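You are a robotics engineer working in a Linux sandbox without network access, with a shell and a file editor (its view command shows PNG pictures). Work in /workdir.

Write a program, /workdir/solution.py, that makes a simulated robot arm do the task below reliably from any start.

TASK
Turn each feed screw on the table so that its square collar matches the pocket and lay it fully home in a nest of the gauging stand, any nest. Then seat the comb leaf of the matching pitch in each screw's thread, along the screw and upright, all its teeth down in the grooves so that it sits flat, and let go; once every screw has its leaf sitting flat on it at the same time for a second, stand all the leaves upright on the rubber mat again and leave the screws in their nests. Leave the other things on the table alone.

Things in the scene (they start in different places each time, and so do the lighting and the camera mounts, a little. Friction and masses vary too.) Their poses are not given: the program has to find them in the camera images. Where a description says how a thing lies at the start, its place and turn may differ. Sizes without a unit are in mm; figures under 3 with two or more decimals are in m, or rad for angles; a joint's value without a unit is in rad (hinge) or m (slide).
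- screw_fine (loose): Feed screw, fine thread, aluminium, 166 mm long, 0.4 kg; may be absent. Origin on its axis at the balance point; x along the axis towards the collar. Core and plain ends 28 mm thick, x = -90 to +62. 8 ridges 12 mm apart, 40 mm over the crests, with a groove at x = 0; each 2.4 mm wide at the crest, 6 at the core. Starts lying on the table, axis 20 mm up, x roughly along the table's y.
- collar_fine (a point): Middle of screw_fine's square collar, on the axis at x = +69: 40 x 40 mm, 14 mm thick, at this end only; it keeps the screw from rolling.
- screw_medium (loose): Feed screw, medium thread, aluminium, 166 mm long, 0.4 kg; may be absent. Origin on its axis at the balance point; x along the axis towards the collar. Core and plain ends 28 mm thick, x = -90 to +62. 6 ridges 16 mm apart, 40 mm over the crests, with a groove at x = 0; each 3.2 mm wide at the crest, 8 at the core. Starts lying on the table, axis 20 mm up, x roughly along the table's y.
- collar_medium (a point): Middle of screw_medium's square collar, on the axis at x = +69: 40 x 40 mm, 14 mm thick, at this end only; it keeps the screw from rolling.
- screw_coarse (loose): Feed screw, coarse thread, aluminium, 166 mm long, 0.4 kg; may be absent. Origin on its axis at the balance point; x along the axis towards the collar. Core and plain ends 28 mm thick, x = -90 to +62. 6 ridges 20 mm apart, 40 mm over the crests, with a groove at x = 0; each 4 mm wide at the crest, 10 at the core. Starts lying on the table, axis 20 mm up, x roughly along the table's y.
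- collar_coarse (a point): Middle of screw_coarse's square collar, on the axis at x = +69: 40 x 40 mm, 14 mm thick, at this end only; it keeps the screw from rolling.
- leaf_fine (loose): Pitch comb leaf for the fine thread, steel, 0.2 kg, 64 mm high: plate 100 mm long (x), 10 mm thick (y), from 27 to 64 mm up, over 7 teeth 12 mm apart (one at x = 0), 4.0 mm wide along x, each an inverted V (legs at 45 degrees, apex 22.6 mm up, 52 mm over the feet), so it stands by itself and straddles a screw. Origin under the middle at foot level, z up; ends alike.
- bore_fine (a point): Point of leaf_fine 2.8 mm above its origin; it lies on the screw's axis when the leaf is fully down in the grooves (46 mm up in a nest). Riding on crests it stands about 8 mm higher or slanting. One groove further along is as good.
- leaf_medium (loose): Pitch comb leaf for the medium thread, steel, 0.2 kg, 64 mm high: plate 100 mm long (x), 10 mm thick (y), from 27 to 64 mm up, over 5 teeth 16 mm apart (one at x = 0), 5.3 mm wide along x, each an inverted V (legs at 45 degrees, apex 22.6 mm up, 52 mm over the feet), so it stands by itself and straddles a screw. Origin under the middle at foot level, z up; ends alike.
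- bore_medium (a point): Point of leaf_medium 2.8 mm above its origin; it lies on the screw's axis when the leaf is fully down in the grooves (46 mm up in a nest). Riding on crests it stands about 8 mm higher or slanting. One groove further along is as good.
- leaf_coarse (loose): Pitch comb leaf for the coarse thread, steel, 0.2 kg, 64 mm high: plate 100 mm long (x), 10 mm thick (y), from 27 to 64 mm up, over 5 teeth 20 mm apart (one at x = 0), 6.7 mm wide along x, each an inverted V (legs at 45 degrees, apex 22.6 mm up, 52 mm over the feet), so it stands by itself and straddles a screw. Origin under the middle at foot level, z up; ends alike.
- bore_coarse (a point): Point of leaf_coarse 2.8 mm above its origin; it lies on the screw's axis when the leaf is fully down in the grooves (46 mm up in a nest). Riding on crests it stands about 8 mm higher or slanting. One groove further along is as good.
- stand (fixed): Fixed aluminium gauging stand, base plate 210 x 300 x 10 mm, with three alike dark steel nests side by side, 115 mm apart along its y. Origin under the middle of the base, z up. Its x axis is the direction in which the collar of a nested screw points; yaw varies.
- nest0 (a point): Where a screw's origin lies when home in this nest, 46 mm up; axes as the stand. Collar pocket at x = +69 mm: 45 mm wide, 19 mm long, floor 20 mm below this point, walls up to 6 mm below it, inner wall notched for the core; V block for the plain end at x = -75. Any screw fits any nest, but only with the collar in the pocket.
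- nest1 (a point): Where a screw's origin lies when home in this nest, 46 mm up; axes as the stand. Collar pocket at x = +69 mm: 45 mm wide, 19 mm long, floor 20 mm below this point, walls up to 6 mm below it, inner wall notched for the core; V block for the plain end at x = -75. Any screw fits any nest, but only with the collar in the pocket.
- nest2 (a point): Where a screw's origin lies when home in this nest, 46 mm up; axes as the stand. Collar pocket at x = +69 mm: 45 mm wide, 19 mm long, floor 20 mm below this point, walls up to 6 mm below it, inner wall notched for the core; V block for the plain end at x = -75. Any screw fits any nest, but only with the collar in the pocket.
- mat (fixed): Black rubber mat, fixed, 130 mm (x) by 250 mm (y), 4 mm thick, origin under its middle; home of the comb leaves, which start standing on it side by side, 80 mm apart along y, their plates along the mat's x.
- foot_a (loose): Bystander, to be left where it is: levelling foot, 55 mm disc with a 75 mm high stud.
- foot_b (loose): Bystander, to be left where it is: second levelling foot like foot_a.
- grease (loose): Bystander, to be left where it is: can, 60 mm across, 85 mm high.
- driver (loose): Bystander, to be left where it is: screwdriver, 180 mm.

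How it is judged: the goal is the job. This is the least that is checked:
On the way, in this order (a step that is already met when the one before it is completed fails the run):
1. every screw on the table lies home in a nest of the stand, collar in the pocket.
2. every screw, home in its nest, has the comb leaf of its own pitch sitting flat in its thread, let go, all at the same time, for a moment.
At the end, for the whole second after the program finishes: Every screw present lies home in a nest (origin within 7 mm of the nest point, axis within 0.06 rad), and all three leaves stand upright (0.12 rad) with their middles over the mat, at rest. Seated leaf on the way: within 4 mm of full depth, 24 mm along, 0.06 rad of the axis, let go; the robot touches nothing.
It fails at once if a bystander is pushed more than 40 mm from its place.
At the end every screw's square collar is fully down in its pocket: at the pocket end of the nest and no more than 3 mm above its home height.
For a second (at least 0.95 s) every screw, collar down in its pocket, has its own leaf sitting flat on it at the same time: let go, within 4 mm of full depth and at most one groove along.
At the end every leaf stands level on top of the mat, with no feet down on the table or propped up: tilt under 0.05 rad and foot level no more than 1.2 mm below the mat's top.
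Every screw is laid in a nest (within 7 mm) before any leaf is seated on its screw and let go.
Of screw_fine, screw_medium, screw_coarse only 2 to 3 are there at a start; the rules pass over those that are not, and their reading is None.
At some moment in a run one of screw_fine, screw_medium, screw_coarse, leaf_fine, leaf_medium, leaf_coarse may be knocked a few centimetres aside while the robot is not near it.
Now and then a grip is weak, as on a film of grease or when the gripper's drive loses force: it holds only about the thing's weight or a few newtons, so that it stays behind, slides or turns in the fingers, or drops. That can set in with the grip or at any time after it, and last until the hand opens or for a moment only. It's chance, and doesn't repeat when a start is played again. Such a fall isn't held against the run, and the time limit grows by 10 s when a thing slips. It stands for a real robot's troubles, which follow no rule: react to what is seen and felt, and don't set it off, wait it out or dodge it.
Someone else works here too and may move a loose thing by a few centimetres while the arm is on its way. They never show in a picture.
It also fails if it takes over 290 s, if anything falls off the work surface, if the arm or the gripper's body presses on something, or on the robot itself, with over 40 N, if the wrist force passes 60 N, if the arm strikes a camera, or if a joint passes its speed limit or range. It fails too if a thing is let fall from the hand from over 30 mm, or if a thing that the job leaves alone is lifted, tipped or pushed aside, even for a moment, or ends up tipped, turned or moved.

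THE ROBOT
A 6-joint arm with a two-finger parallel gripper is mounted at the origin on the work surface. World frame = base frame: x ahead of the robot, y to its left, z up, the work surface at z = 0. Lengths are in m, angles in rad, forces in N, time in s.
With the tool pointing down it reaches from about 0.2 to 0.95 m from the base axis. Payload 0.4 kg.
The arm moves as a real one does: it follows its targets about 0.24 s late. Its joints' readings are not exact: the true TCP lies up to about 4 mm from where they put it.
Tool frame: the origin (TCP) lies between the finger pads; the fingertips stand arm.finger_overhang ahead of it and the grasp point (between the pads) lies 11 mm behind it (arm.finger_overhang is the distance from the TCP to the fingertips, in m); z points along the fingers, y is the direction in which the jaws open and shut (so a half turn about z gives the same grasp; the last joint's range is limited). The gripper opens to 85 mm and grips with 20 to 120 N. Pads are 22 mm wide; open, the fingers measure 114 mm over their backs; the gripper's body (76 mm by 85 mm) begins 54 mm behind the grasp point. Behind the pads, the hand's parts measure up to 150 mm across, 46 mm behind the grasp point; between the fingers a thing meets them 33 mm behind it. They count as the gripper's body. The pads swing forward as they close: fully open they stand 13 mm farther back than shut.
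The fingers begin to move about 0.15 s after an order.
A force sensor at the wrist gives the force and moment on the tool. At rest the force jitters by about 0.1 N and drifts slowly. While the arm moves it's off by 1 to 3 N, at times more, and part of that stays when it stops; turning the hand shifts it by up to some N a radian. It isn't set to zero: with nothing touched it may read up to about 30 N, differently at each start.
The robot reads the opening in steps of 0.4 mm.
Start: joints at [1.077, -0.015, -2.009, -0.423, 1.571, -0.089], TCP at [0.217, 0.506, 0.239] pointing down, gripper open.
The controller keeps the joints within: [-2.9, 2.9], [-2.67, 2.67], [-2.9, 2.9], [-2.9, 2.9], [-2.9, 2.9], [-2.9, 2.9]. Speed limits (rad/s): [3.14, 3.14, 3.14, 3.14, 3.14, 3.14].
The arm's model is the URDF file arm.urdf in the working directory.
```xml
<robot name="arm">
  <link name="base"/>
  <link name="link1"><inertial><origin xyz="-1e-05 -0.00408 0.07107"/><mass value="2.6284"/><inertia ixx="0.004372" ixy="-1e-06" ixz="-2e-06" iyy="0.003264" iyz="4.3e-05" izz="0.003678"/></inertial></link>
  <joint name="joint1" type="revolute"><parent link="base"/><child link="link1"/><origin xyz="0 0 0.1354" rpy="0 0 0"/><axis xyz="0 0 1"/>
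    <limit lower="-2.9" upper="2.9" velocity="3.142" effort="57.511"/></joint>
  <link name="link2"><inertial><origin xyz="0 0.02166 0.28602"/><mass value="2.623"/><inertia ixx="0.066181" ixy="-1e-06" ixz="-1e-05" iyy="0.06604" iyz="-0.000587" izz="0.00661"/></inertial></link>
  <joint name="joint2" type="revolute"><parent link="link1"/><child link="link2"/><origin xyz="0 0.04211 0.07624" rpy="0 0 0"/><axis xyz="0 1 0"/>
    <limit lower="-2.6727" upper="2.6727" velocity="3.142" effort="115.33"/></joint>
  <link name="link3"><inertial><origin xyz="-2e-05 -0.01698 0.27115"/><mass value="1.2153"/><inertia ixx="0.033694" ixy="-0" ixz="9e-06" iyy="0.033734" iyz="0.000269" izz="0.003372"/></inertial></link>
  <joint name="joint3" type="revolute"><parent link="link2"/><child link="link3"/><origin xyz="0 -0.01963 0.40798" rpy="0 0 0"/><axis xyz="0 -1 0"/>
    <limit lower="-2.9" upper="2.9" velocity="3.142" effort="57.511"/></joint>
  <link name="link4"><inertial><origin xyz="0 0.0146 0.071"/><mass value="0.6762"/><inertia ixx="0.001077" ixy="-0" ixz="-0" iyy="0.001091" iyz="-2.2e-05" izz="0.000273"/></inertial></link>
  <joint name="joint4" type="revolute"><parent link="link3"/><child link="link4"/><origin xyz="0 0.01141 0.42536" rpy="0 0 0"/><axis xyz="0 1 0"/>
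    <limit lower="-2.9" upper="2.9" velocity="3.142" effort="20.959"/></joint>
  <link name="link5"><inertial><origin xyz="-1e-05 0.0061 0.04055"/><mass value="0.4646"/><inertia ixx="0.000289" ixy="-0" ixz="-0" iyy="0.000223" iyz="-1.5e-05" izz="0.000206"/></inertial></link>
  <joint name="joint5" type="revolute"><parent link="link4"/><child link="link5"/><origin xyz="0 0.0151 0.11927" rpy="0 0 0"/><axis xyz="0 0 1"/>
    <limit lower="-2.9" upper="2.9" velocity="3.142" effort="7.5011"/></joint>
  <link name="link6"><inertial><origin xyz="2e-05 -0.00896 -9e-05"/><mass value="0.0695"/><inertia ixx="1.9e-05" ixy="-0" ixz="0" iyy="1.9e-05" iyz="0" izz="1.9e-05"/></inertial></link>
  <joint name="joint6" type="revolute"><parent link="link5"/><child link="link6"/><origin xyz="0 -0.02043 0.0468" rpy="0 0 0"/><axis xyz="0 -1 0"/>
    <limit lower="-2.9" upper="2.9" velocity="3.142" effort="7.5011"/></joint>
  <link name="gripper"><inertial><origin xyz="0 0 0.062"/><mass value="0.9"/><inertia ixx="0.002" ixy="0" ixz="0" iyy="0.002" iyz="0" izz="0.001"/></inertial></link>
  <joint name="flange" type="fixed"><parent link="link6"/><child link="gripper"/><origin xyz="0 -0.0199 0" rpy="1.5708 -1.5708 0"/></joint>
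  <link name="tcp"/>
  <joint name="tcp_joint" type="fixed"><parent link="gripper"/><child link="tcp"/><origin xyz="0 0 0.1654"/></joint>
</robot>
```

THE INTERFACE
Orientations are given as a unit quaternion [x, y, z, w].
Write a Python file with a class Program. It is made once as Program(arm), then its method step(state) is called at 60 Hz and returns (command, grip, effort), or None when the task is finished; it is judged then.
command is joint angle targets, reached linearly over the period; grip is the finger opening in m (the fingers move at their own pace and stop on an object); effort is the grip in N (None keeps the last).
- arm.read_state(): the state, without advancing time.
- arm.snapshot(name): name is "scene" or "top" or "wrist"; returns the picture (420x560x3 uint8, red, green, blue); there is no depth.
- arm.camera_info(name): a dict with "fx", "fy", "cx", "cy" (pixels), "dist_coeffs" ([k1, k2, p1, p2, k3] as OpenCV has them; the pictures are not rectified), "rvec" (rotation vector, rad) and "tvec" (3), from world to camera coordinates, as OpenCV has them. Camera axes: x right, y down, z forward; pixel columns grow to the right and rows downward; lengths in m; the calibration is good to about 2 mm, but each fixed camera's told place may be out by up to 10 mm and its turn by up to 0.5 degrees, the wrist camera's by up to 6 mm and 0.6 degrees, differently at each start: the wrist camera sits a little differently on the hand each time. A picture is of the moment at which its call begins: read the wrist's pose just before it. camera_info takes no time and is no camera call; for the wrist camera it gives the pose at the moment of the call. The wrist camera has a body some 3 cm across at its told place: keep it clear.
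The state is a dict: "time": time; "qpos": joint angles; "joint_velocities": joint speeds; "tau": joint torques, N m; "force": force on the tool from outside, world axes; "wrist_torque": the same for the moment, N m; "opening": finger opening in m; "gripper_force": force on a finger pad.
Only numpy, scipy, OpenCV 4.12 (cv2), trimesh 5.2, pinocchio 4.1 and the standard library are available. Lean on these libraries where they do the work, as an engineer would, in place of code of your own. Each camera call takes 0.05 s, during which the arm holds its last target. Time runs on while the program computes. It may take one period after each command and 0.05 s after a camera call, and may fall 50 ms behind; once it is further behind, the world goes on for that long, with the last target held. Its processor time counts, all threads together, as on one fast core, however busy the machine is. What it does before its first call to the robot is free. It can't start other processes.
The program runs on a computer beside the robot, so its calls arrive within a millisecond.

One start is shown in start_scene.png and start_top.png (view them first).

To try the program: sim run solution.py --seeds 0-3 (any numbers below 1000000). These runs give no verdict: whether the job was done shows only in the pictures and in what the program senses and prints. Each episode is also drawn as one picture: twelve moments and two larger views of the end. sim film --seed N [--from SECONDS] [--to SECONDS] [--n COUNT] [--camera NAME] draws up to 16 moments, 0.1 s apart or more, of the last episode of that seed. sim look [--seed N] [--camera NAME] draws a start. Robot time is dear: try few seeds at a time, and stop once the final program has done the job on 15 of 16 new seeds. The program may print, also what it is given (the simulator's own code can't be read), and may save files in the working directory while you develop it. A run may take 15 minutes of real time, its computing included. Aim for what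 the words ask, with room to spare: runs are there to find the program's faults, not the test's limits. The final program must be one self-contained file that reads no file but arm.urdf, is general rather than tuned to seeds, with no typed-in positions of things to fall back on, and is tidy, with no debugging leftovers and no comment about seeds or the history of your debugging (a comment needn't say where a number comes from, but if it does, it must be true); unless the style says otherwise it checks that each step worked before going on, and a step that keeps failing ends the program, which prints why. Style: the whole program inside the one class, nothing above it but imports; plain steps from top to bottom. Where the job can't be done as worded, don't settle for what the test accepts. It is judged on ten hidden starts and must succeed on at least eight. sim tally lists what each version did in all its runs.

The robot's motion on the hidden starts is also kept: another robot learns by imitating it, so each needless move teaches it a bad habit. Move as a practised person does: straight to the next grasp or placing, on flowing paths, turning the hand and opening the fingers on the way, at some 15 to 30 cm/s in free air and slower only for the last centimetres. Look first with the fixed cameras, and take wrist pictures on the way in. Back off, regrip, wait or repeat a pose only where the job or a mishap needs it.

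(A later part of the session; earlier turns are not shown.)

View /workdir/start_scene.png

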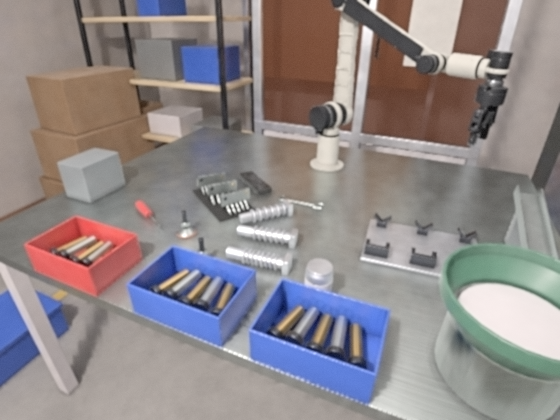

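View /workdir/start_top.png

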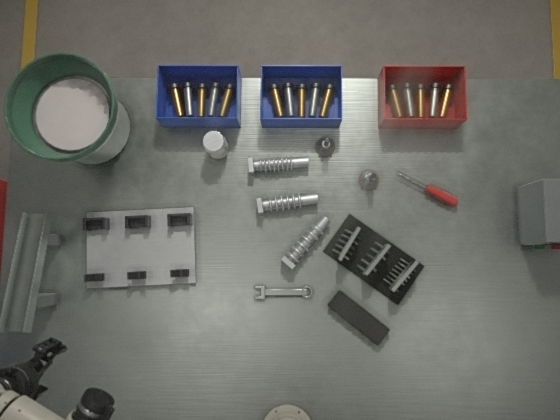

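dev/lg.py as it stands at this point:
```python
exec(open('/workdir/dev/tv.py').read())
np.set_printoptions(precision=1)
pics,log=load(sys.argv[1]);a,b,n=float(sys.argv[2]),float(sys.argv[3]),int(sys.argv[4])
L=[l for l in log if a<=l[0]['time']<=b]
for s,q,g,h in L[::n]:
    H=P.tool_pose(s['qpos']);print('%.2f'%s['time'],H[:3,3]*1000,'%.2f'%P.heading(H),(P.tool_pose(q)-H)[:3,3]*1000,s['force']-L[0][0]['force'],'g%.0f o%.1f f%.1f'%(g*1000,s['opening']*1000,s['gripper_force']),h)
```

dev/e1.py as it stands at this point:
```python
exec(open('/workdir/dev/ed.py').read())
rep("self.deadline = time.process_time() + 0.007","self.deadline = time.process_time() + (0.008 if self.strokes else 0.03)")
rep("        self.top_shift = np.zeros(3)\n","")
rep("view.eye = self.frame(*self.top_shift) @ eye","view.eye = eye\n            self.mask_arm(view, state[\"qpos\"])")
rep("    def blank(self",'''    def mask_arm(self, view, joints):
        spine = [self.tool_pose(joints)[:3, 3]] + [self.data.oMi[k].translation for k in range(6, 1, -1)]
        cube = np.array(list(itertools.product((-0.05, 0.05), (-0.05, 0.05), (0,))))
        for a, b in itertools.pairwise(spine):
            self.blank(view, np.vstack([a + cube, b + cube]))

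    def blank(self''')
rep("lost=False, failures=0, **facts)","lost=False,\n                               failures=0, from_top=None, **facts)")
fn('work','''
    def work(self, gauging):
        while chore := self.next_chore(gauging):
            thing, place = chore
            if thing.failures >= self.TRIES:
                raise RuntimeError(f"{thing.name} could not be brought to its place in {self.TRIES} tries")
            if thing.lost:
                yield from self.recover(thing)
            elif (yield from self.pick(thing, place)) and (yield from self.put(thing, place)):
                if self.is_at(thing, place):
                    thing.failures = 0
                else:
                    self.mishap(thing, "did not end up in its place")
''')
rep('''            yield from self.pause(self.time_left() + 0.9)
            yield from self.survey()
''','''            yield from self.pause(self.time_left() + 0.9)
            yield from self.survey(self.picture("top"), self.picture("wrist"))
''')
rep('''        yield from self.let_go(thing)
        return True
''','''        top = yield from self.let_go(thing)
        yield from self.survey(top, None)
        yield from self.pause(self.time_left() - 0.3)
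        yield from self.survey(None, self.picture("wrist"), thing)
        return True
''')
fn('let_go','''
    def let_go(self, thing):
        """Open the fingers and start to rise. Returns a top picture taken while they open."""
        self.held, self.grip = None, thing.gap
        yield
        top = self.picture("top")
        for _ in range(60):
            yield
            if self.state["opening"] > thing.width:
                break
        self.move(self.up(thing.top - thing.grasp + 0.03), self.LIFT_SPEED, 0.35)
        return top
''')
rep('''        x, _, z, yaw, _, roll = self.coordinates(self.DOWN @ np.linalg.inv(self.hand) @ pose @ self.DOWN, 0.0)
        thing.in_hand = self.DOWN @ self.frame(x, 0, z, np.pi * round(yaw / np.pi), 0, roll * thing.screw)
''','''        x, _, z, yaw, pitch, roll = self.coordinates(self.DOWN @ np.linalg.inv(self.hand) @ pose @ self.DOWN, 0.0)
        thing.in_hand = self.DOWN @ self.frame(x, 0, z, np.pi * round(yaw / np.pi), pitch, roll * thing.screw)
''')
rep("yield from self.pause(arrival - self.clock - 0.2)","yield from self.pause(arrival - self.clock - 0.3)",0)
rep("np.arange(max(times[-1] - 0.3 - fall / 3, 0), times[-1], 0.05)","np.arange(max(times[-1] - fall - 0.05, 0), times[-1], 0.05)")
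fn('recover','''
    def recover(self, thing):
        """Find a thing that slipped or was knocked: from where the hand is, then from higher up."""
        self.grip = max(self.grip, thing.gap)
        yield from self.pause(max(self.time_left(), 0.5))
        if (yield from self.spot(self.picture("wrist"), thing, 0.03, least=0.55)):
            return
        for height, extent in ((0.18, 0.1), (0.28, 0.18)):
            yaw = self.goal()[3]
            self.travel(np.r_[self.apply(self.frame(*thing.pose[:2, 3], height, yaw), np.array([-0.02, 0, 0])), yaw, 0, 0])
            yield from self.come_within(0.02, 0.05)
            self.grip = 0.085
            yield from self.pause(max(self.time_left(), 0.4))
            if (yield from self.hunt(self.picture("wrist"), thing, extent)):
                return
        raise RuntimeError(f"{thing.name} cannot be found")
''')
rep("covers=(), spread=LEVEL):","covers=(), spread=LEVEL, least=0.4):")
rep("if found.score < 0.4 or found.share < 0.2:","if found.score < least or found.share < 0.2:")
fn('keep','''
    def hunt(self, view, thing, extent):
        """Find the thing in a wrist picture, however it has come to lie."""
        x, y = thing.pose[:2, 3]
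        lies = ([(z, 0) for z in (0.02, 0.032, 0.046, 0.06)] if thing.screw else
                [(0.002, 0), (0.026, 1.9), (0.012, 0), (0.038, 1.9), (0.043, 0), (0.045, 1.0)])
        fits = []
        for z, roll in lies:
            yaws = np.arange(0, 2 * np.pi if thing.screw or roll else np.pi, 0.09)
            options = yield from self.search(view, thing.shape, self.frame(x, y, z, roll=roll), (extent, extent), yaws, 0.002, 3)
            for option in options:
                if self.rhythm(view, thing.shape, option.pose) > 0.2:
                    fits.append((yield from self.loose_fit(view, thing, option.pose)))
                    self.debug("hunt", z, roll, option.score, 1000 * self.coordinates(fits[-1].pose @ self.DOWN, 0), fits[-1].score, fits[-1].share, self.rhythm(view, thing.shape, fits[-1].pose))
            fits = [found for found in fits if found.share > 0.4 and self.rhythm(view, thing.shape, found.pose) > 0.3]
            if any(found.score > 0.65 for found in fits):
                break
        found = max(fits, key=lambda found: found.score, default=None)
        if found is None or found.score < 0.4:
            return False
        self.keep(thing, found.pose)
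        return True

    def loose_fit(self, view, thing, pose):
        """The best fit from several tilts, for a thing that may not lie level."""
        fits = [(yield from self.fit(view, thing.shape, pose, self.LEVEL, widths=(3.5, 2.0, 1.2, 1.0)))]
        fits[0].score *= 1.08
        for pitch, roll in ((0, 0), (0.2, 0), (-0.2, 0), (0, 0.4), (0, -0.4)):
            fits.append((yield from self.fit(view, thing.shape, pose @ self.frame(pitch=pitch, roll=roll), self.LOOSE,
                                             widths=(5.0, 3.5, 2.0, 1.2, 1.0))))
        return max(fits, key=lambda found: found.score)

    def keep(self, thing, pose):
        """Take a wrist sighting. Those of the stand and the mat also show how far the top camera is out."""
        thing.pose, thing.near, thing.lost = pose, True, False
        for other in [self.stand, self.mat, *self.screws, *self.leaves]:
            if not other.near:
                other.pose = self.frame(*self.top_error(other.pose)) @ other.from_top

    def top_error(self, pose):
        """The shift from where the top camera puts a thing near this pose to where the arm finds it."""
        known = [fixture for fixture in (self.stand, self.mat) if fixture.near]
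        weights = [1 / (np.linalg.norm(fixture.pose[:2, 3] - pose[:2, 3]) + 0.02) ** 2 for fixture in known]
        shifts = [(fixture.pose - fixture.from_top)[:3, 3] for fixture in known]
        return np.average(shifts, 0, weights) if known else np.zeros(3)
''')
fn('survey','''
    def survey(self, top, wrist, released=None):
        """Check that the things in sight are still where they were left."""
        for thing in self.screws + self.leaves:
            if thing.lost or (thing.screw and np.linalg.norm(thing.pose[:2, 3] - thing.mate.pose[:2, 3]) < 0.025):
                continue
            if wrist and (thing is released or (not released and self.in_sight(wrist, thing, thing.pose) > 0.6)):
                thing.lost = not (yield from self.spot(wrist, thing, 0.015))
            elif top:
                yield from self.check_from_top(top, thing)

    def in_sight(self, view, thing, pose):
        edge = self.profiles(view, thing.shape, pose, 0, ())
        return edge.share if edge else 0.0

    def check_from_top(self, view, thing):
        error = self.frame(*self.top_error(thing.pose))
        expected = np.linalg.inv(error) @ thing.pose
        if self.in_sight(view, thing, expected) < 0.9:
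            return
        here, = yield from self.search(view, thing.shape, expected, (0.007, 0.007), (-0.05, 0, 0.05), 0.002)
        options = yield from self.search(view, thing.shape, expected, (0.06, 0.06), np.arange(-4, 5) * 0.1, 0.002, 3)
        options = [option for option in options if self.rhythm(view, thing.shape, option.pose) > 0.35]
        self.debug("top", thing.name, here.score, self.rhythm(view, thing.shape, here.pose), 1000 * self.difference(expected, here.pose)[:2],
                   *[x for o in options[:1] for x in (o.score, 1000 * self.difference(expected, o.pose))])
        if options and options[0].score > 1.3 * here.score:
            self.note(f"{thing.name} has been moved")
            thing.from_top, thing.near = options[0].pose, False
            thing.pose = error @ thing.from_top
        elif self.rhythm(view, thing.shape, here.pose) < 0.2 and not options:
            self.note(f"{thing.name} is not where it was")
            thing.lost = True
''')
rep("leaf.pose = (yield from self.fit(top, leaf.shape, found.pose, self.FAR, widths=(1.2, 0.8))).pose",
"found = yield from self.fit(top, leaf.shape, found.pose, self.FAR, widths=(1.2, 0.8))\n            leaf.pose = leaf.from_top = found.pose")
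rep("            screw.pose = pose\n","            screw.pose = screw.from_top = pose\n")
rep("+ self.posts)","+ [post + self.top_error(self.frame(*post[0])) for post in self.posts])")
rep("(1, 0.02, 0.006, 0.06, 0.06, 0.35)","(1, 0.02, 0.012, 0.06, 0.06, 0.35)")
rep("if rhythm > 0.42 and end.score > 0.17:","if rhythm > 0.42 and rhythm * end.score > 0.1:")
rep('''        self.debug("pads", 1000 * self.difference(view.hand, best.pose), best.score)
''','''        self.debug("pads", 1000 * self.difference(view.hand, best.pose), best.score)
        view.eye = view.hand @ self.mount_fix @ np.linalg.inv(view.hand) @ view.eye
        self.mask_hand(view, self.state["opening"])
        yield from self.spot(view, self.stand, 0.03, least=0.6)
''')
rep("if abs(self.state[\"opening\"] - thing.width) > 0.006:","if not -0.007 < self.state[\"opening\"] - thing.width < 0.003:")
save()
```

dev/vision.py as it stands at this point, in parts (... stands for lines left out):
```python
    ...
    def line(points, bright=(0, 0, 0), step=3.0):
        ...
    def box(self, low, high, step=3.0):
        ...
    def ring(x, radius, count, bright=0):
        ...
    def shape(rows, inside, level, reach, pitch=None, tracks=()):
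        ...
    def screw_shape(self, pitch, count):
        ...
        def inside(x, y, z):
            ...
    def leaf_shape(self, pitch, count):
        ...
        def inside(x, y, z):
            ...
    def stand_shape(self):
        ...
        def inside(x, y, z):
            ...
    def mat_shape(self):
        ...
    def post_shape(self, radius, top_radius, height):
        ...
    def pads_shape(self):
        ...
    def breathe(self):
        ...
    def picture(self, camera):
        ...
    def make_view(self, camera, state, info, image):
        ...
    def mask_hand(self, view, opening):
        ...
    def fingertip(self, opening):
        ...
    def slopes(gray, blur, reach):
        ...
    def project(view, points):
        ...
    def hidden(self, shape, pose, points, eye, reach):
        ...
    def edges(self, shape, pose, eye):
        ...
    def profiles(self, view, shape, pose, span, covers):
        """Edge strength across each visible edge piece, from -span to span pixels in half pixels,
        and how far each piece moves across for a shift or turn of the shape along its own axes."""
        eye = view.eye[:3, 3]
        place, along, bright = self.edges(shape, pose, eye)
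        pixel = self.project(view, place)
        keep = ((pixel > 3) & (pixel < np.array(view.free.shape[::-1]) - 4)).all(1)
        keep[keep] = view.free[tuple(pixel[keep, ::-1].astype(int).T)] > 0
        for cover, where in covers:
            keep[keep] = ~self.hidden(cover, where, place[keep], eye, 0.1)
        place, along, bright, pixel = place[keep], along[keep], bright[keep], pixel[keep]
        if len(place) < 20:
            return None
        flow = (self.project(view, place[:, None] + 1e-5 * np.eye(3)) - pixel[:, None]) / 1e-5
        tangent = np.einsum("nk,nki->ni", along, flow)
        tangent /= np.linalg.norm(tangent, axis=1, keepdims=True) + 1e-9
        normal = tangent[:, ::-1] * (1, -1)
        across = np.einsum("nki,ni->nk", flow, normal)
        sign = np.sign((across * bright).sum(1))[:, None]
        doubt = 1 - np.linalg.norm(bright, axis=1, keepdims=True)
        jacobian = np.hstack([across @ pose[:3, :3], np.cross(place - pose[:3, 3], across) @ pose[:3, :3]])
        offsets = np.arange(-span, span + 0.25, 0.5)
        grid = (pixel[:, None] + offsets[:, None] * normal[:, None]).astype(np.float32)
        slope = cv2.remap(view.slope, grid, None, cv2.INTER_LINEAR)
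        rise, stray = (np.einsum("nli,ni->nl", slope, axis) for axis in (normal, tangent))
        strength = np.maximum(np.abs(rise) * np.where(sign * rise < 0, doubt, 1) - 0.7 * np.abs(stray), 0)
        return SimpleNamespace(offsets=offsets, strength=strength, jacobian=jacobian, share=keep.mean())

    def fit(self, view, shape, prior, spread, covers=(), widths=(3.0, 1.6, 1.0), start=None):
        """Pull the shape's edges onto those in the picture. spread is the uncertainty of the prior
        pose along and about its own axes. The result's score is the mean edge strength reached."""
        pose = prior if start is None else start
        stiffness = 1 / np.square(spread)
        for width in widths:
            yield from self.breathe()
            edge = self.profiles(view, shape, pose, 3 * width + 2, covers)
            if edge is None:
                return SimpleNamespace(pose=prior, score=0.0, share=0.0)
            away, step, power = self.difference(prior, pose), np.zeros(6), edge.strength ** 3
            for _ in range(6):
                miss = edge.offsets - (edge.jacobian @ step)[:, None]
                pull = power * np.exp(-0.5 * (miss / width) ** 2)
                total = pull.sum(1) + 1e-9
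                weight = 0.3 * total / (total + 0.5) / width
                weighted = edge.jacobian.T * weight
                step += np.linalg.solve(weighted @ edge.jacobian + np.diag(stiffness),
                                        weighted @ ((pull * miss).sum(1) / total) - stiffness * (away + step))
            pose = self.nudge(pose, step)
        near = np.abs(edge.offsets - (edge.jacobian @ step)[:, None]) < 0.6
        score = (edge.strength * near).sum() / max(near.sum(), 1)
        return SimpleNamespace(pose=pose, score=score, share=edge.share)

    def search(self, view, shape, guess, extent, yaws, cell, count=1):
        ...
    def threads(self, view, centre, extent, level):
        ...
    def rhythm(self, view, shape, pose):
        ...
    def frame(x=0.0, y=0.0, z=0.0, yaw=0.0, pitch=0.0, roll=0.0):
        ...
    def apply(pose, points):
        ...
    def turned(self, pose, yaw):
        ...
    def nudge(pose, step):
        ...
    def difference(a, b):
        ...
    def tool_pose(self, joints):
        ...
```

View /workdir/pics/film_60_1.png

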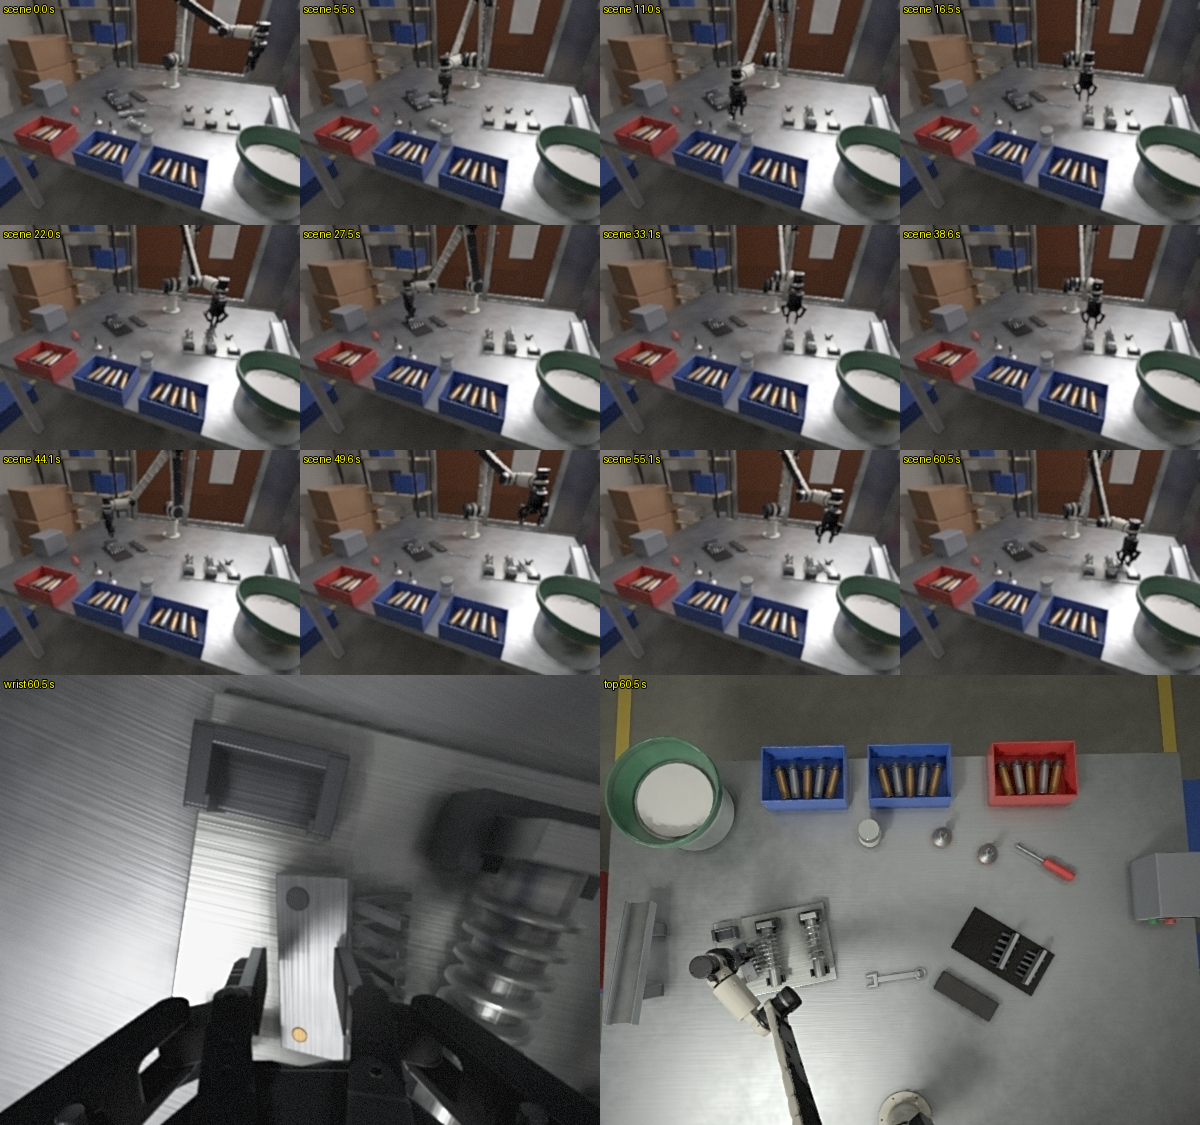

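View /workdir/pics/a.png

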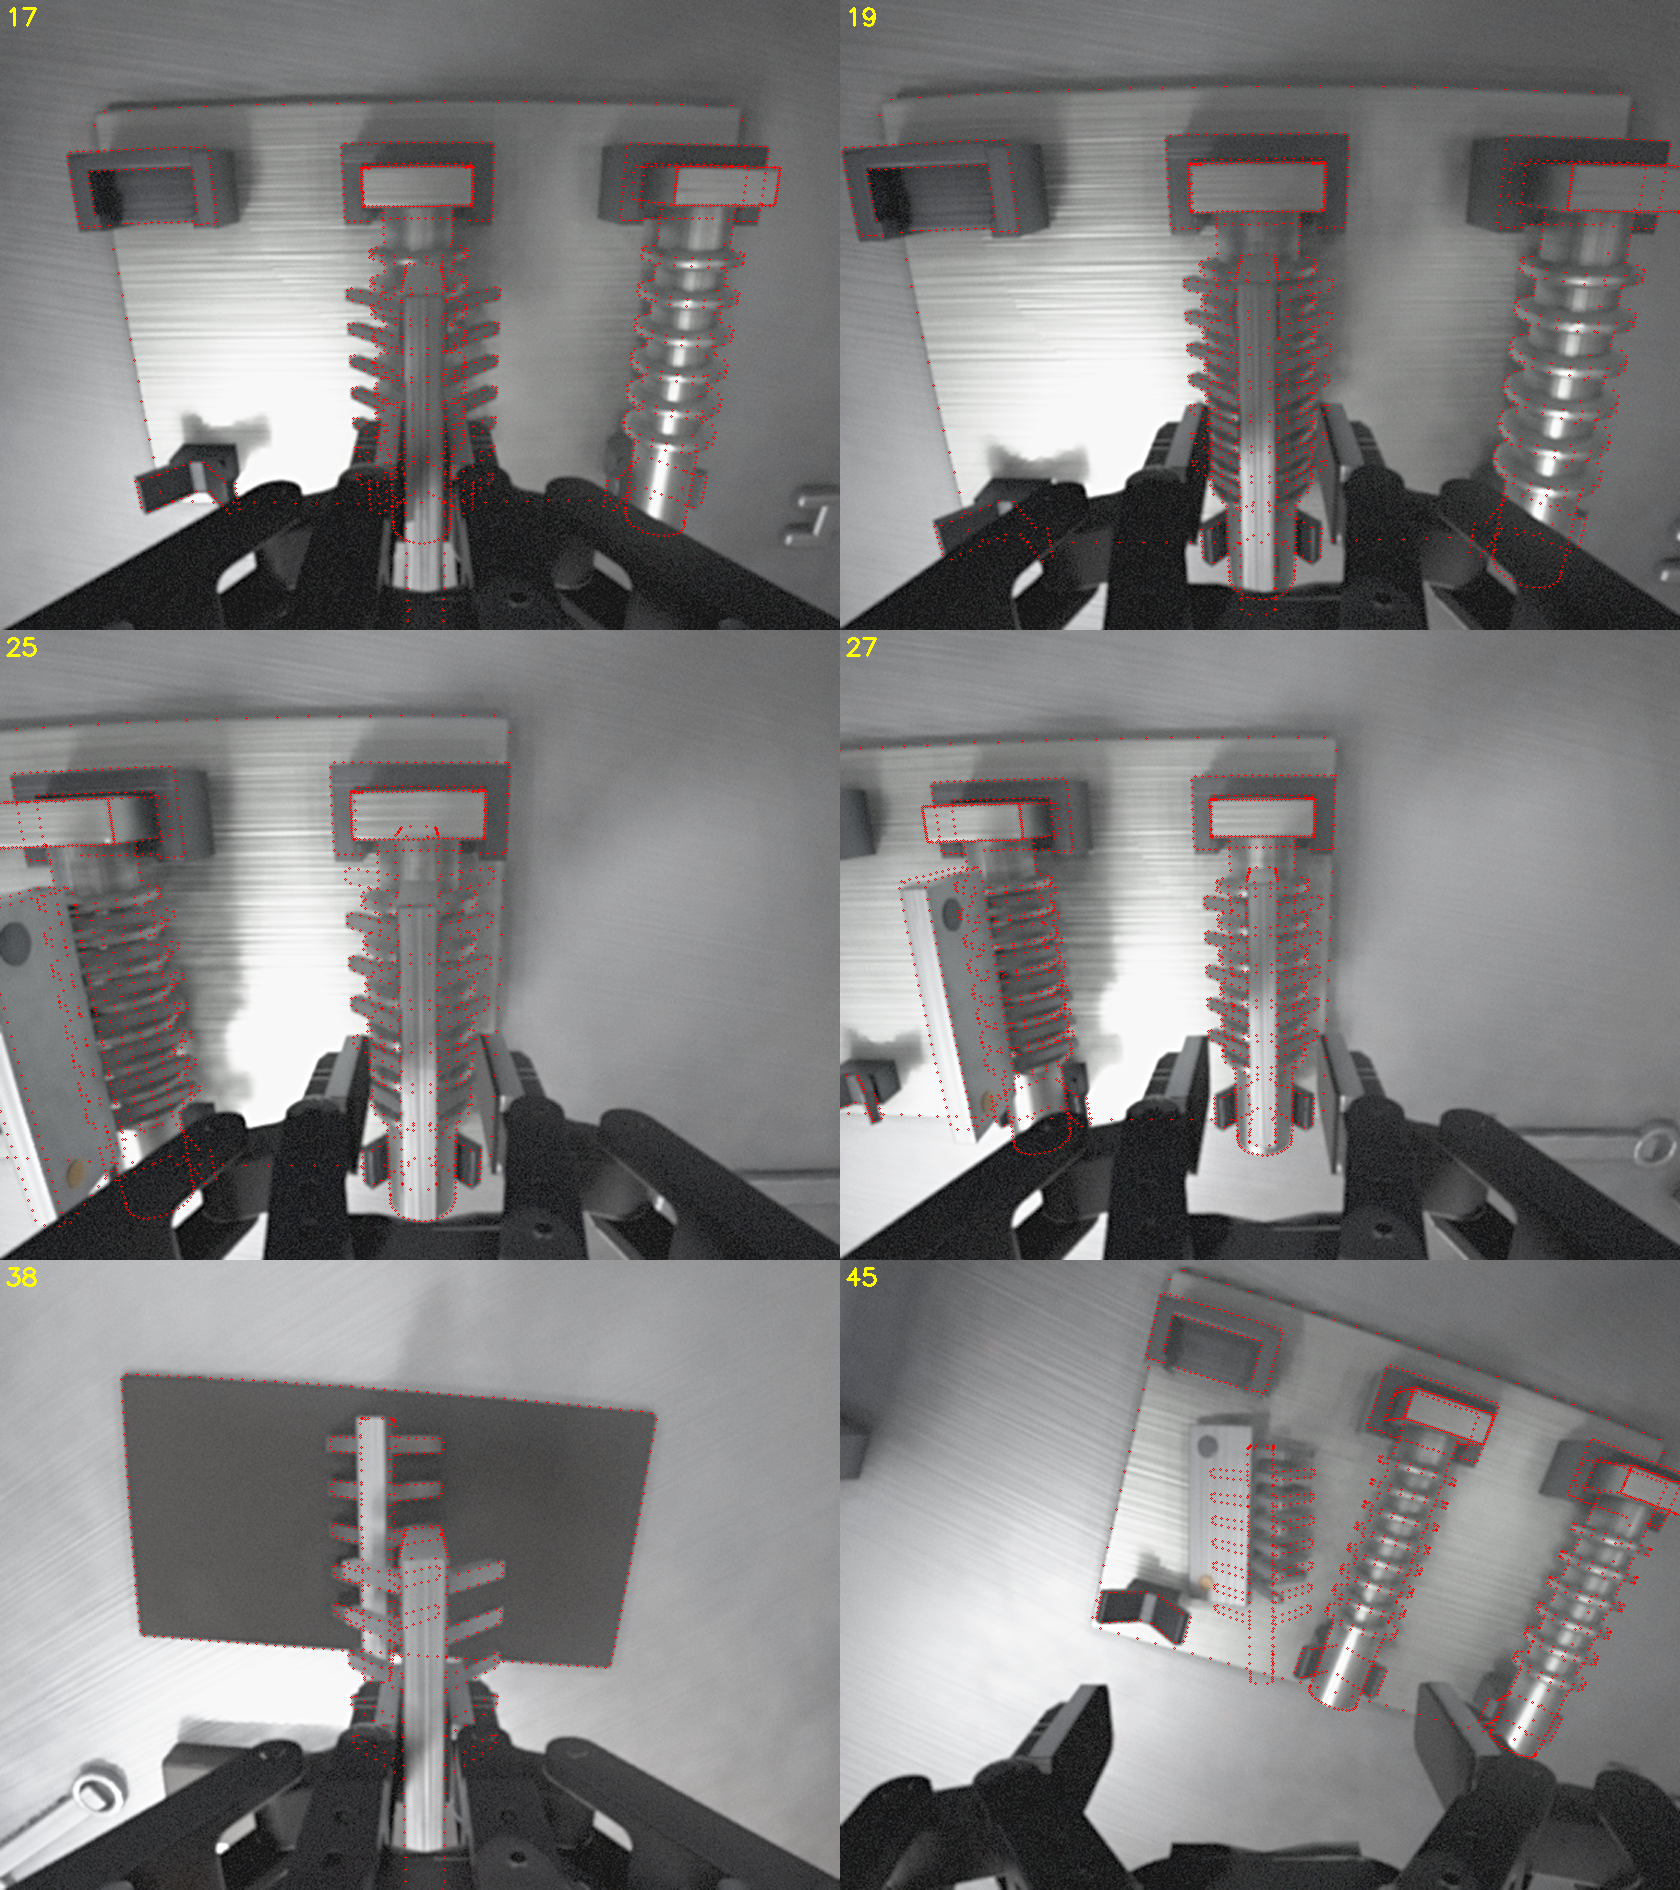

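```bash
cd /workdir; cat > dev/t6.py <<'E'
exec(open('/workdir/dev/tv.py').read())
pics,log=load(1)
def crop(k,it,a,b,s=4):
    v=V(pics[k]);return draw(v,it(v) if it else [],s)[a*s:(a+200)*s,b*s:(b+150)*s]
sh=T['leaf_fine'].shape
v=V(pics[45]);best=max((run(P.fit(v,sh,P.frame(.422,y,.034,-2.7166,0,1.9),P.FAR,widths=(4,2,1.2,1))) for y in np.arange(.38,.41,.003)),key=lambda r:r.score);print(pr(best.pose),best.score)
mont([crop(39,None,140,205),crop(39,lambda v:[(T['leaf_medium'].shape,v.hand@pics[39]['held'][1])],140,205),crop(55,None,130,200),crop(45,None,70,200),crop(45,lambda v:[(sh,best.pose)],70,200),crop(45,lambda v:[(sh,P.frame(.422,.3925,.0456,-2.7166,0,2.387))],70,200)],3)
E
python3 dev/t6.py
```

View /workdir/pics/a.png

```text
[  424.69   387.64    33.19  1899.61   -16.65 -2721.82] 0.6380264987771898
```

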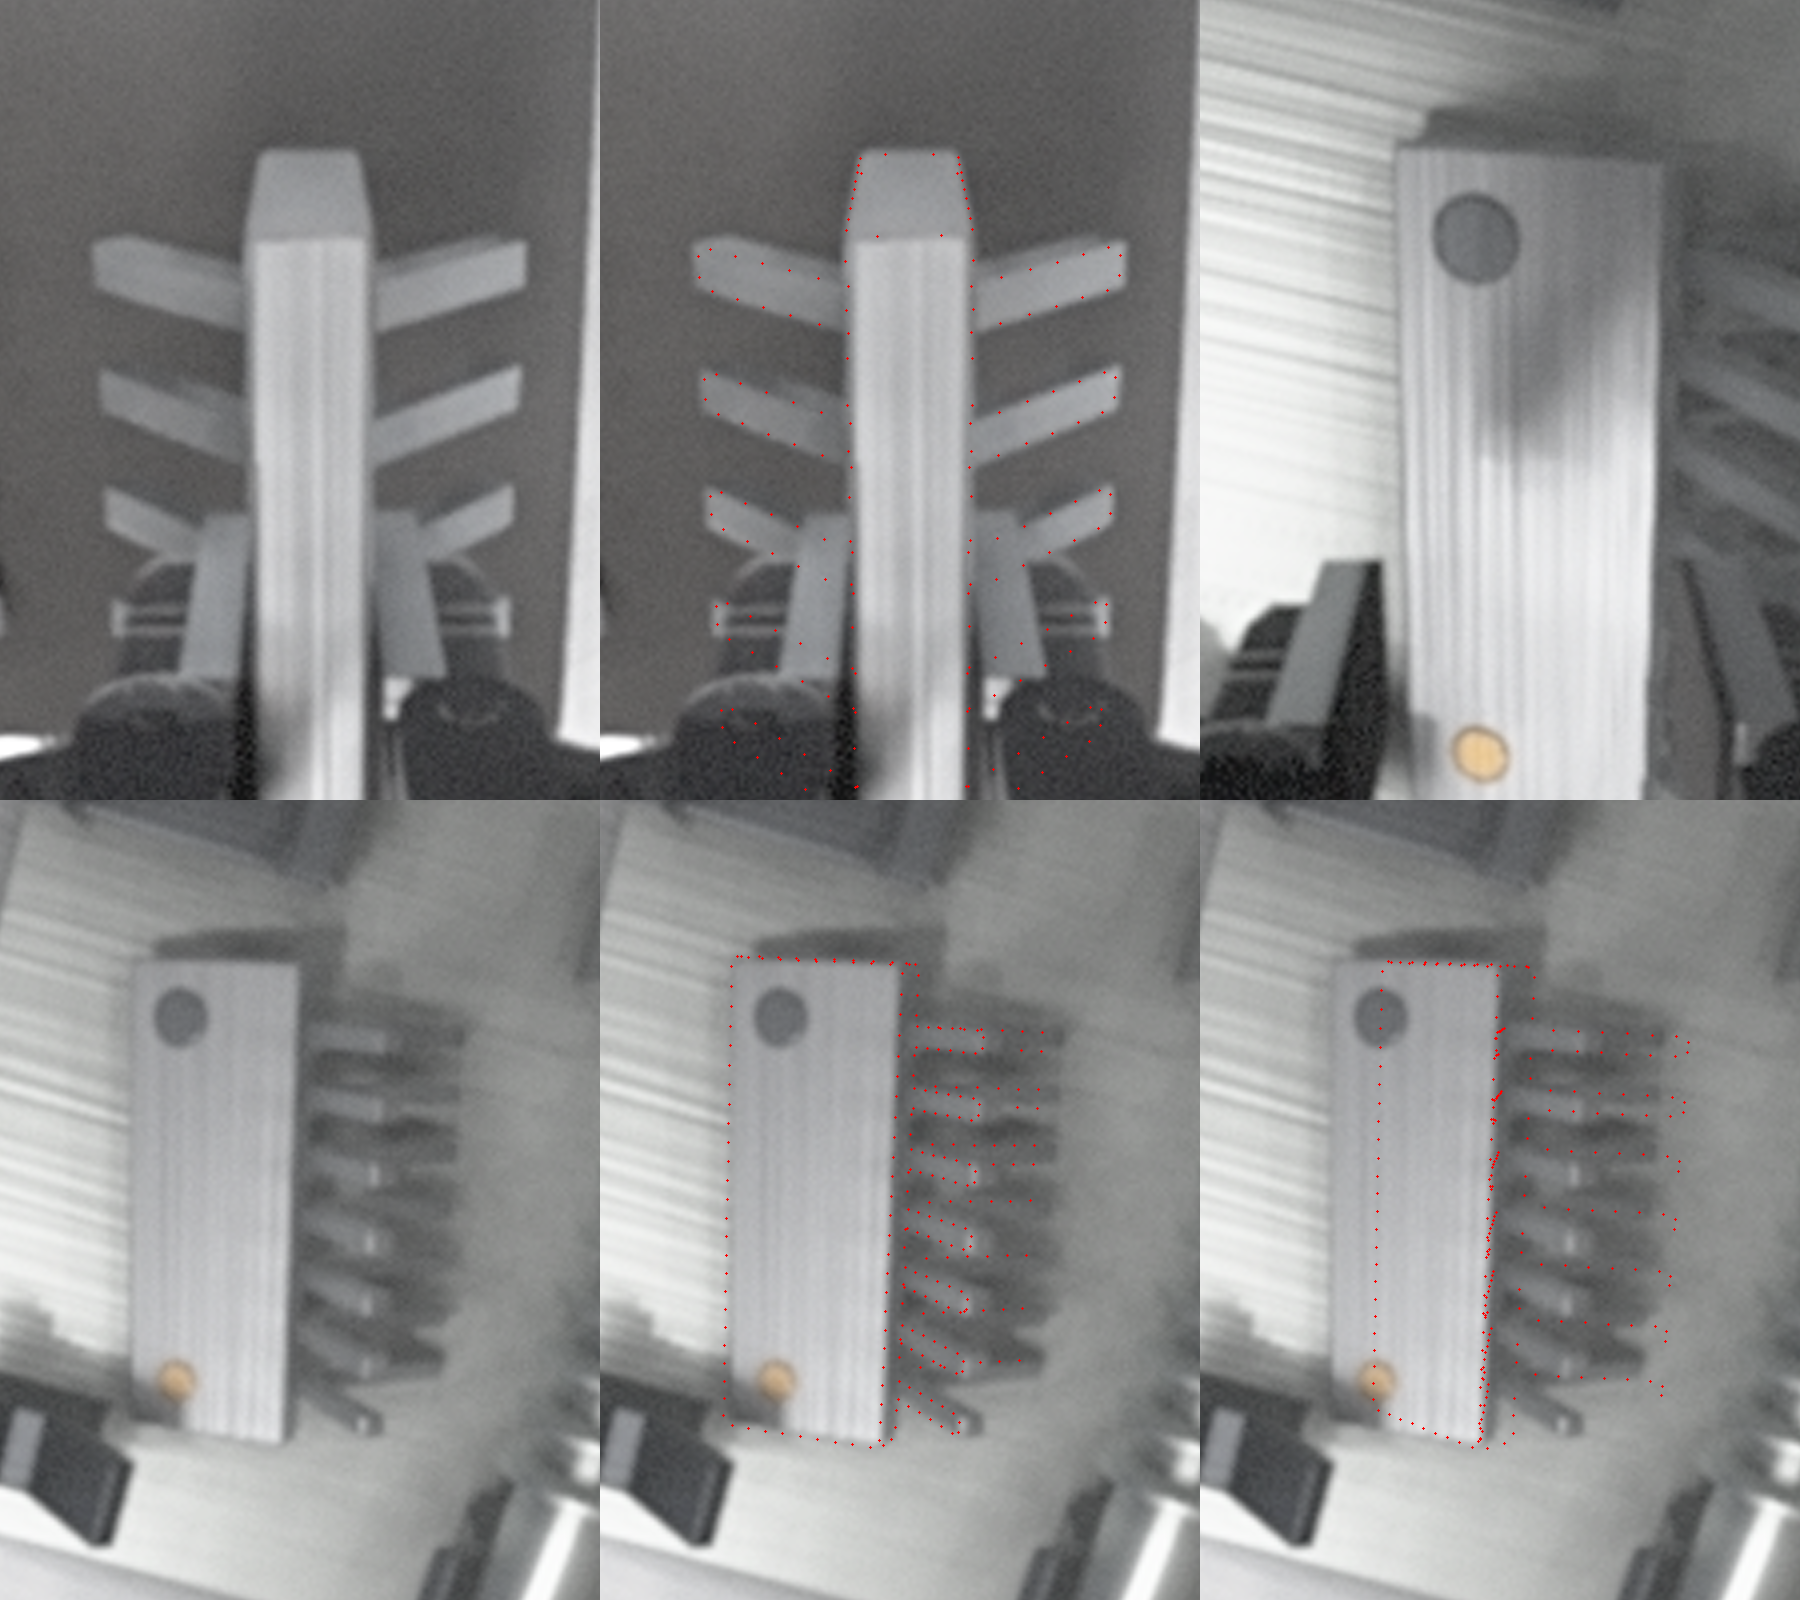

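```bash
cd /workdir; cat > dev/e2.py <<'E'
exec(open('/workdir/dev/ed.py').read())
rep('''        tangent /= np.linalg.norm(tangent, axis=1, keepdims=True) + 1e-9
''','''        length = np.linalg.norm(tangent, axis=1) + 1e-9
        tangent /= length[:, None]
''')
rep("return SimpleNamespace(offsets=offsets, strength=strength, jacobian=jacobian, share=keep.mean())",
"return SimpleNamespace(offsets=offsets, strength=strength, jacobian=jacobian, share=keep.mean(),\n                               weight=np.minimum(length / np.median(length), 1) ** 2)")
rep("weight = 0.3 * total / (total + 0.5) / width","weight = 0.3 * edge.weight * total / (total + 0.5) / width")
rep('''near = np.abs(edge.offsets - (edge.jacobian @ step)[:, None]) < 0.6''','''near = (np.abs(edge.offsets - (edge.jacobian @ step)[:, None]) < 0.6) * edge.weight[:, None]''')
save()
E
python3 dev/e2.py; cat > dev/t7.py <<'E'
exec(open('/workdir/dev/tv.py').read())
W=(3.5,2,1.2,1,1)
def slopes(v,g,floor=.015,blur=.8):
    I=cv2.cvtColor(v.image,cv2.COLOR_RGB2GRAY).astype('f4')+40
    sm=cv2.GaussianBlur(np.log(I) if g==0 else ((I-40)/128)**g,(0,0),blur)
    gx,gy=(cv2.Scharr(sm,cv2.CV_32F,dx,1-dx,scale=1/32) for dx in (1,0))
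    m=cv2.GaussianBlur(I,(0,0),4)
    k=1 if g==0 else g*((m-40)/128)**(g-1)*m/128
    sc=1/(np.sqrt(cv2.GaussianBlur(gx*gx+gy*gy,(0,0),4))+floor*k); v.slope=cv2.merge([gx*sc,gy*sc])
for g in (0,1,1.6,2.2):
  print('gamma',g)
  for seed in (1,2):
    pics,log=load(seed);o=''
    for k,p in enumerate(pics[:-1]):
        if p['cam']!='wrist' or p['state']['time']>33 or p['held']: continue
        v=V(p);slopes(v,g);N=pics[k+1]['poses']
        if v.hand[1,3]<-.12 and k>10:
            for ln in ('leaf_fine','leaf_medium','leaf_coarse'):
                if np.linalg.norm(N[ln][:2,3]-v.hand[:2,3])<.06:
                    m=run(P.fit(v,P.mat.shape,N['mat'],P.LEVEL,widths=(6,4)+W));l=run(P.fit(v,T[ln].shape,N[ln],P.LEVEL,widths=W))
                    o+=' %s mat %.1f leaf %.1f |'%(ln[5],m.pose[2,3]*1e3,l.pose[2,3]*1e3-4)
        if v.hand[1,3]>.15 and 3<k<14:
            sn=min([n for n in N if n[:3]=='scr'],key=lambda n:np.linalg.norm(N[n][:2,3]-v.hand[:2,3]))
            m=run(P.fit(v,P.stand.shape,N['stand'],P.LEVEL,widths=W));l=run(P.fit(v,T[sn].shape,N[sn],P.LEVEL,widths=W))
            o+=' stand %.1f scr %s |'%(m.pose[2,3]*1e3,P.difference(m.pose@P.frame(z=.046),l.pose)[[2,4]]*1e3)
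    v=V(pics[1]);v.free[:]=1;slopes(v,g);h=v.hand@P.frame()
    print(o,'pads',P.difference(v.hand,run(P.fit(v,P.pads_shape(),v.hand,[.004]*6,widths=W)).pose)[:3]*1e3)
pics,log=load(1)
for k,ln in ((15,'leaf_fine'),(21,'leaf_medium'),(39,'leaf_medium'),(41,'leaf_medium')):
  v=V(pics[k]);slopes(v,1);pose=pics[k+1]['poses'][ln] if k!=39 else v.hand@pics[39]['held'][1]
  pitch=T[ln].shape.pitch;n=7 if pitch==12 else 5
  res=[]
  for t in (4.8,5.5,6,6.5,7):
   for ext in (-1,0,1):
    for zb in (27,29):
      rows=P.box((-50,-5,zb),(50,5,64),4.);c=t/2**.5;e=ext/2**.5
      for tooth,side,face in itertools.product(np.arange(n)-n//2,(-1,1),(-1,1)):
            x=(tooth+face/6)*pitch
            rows+=P.line([(x,side*5,22.6+2*c-5),(x,side*(22.6+c+e),c-e)],step=5.)+P.line([(x,side*(22.6+c+e),c-e),(tooth*pitch,side*(22.6+c+e),c-e)])
      r=run(P.fit(v,P.shape(rows,T[ln].shape.inside,30,70),pose,P.LEVEL,widths=W));res.append((round(r.score,3),t,ext,zb,round(r.pose[2,3]*1e3,1)))
  print(k,[tuple(map(float,x)) for x in sorted(res)[::-1][:5]])
E
python3 dev/t7.py
```

```text
gamma 0
 stand -1.7 scr [ 0.25 22.41] | stand -0.9 scr [ 0.38 19.92] | c mat -3.9 leaf -0.8 | pads [-1.15 -2.47 -2.6 ]
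 stand -0.9 scr [ 0.16 11.17] | stand 1.4 scr [-1.33  1.14] | m mat -3.9 leaf 2.2 | c mat -3.9 leaf 1.7 | f mat -3.5 leaf 1.4 | pads [-3.4   2.37 -0.36]
gamma 1
 stand -1.7 scr [ 0.13 24.23] | stand -0.9 scr [ 0.21 22.54] | c mat -3.5 leaf -1.1 | pads [-1.18 -2.46 -2.39]
 stand -0.8 scr [-0.07 14.06] | stand 1.3 scr [-1.69  4.53] | m mat -4.0 leaf 1.6 | c mat -4.0 leaf 1.5 | f mat -3.0 leaf 1.0 | pads [-3.41  2.35 -0.19]
gamma 1.6
 stand -1.7 scr [ 0.01 25.82] | stand -0.9 scr [ 0.05 24.64] | c mat -3.2 leaf -1.4 | pads [-1.22 -2.44 -2.19]
 stand -0.7 scr [-0.37 17.01] | stand 1.3 scr [-2.03  7.8 ] | m mat -3.6 leaf 0.7 | c mat -3.6 leaf 1.2 | f mat -2.5 leaf 0.6 | pads [-3.42  2.33 -0.01]
gamma 2.2
 stand -1.6 scr [-0.1  27.26] | stand -0.9 scr [-0.12 26.43] | c mat -2.9 leaf -1.7 | pads [-1.25 -2.43 -2.01]
 stand 0.1 scr [-1.28 15.67] | stand 1.3 scr [-2.43 10.51] | m mat -3.1 leaf -0.0 | c mat -3.1 leaf 1.0 | f mat -2.1 leaf 0.3 | pads [-3.42  2.31  0.13]
15 [(0.0, 7.0, 1.0, 29.0, 90.9), (0.0, 7.0, 1.0, 27.0, 90.9), (0.0, 7.0, 0.0, 29.0, 90.9), (0.0, 7.0, 0.0, 27.0, 90.9), (0.0, 7.0, -1.0, 29.0, 90.9)]
21 [(0.0, 7.0, 1.0, 29.0, 89.9), (0.0, 7.0, 1.0, 27.0, 89.9), (0.0, 7.0, 0.0, 29.0, 89.9), (0.0, 7.0, 0.0, 27.0, 89.9), (0.0, 7.0, -1.0, 29.0, 89.9)]
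39 [(1.063, 6.5, -1.0, 27.0, 38.6), (1.06, 6.5, -1.0, 29.0, 38.8), (1.057, 5.5, 0.0, 27.0, 40.0), (1.055, 6.0, -1.0, 27.0, 40.1), (1.053, 6.0, -1.0, 29.0, 40.3)]
41 [(1.066, 4.8, 0.0, 27.0, 3.2), (1.063, 4.8, 0.0, 29.0, 3.3), (1.058, 4.8, 1.0, 27.0, 2.5), (1.054, 4.8, 1.0, 29.0, 2.6), (1.032, 6.0, -1.0, 27.0, 1.6)]
```

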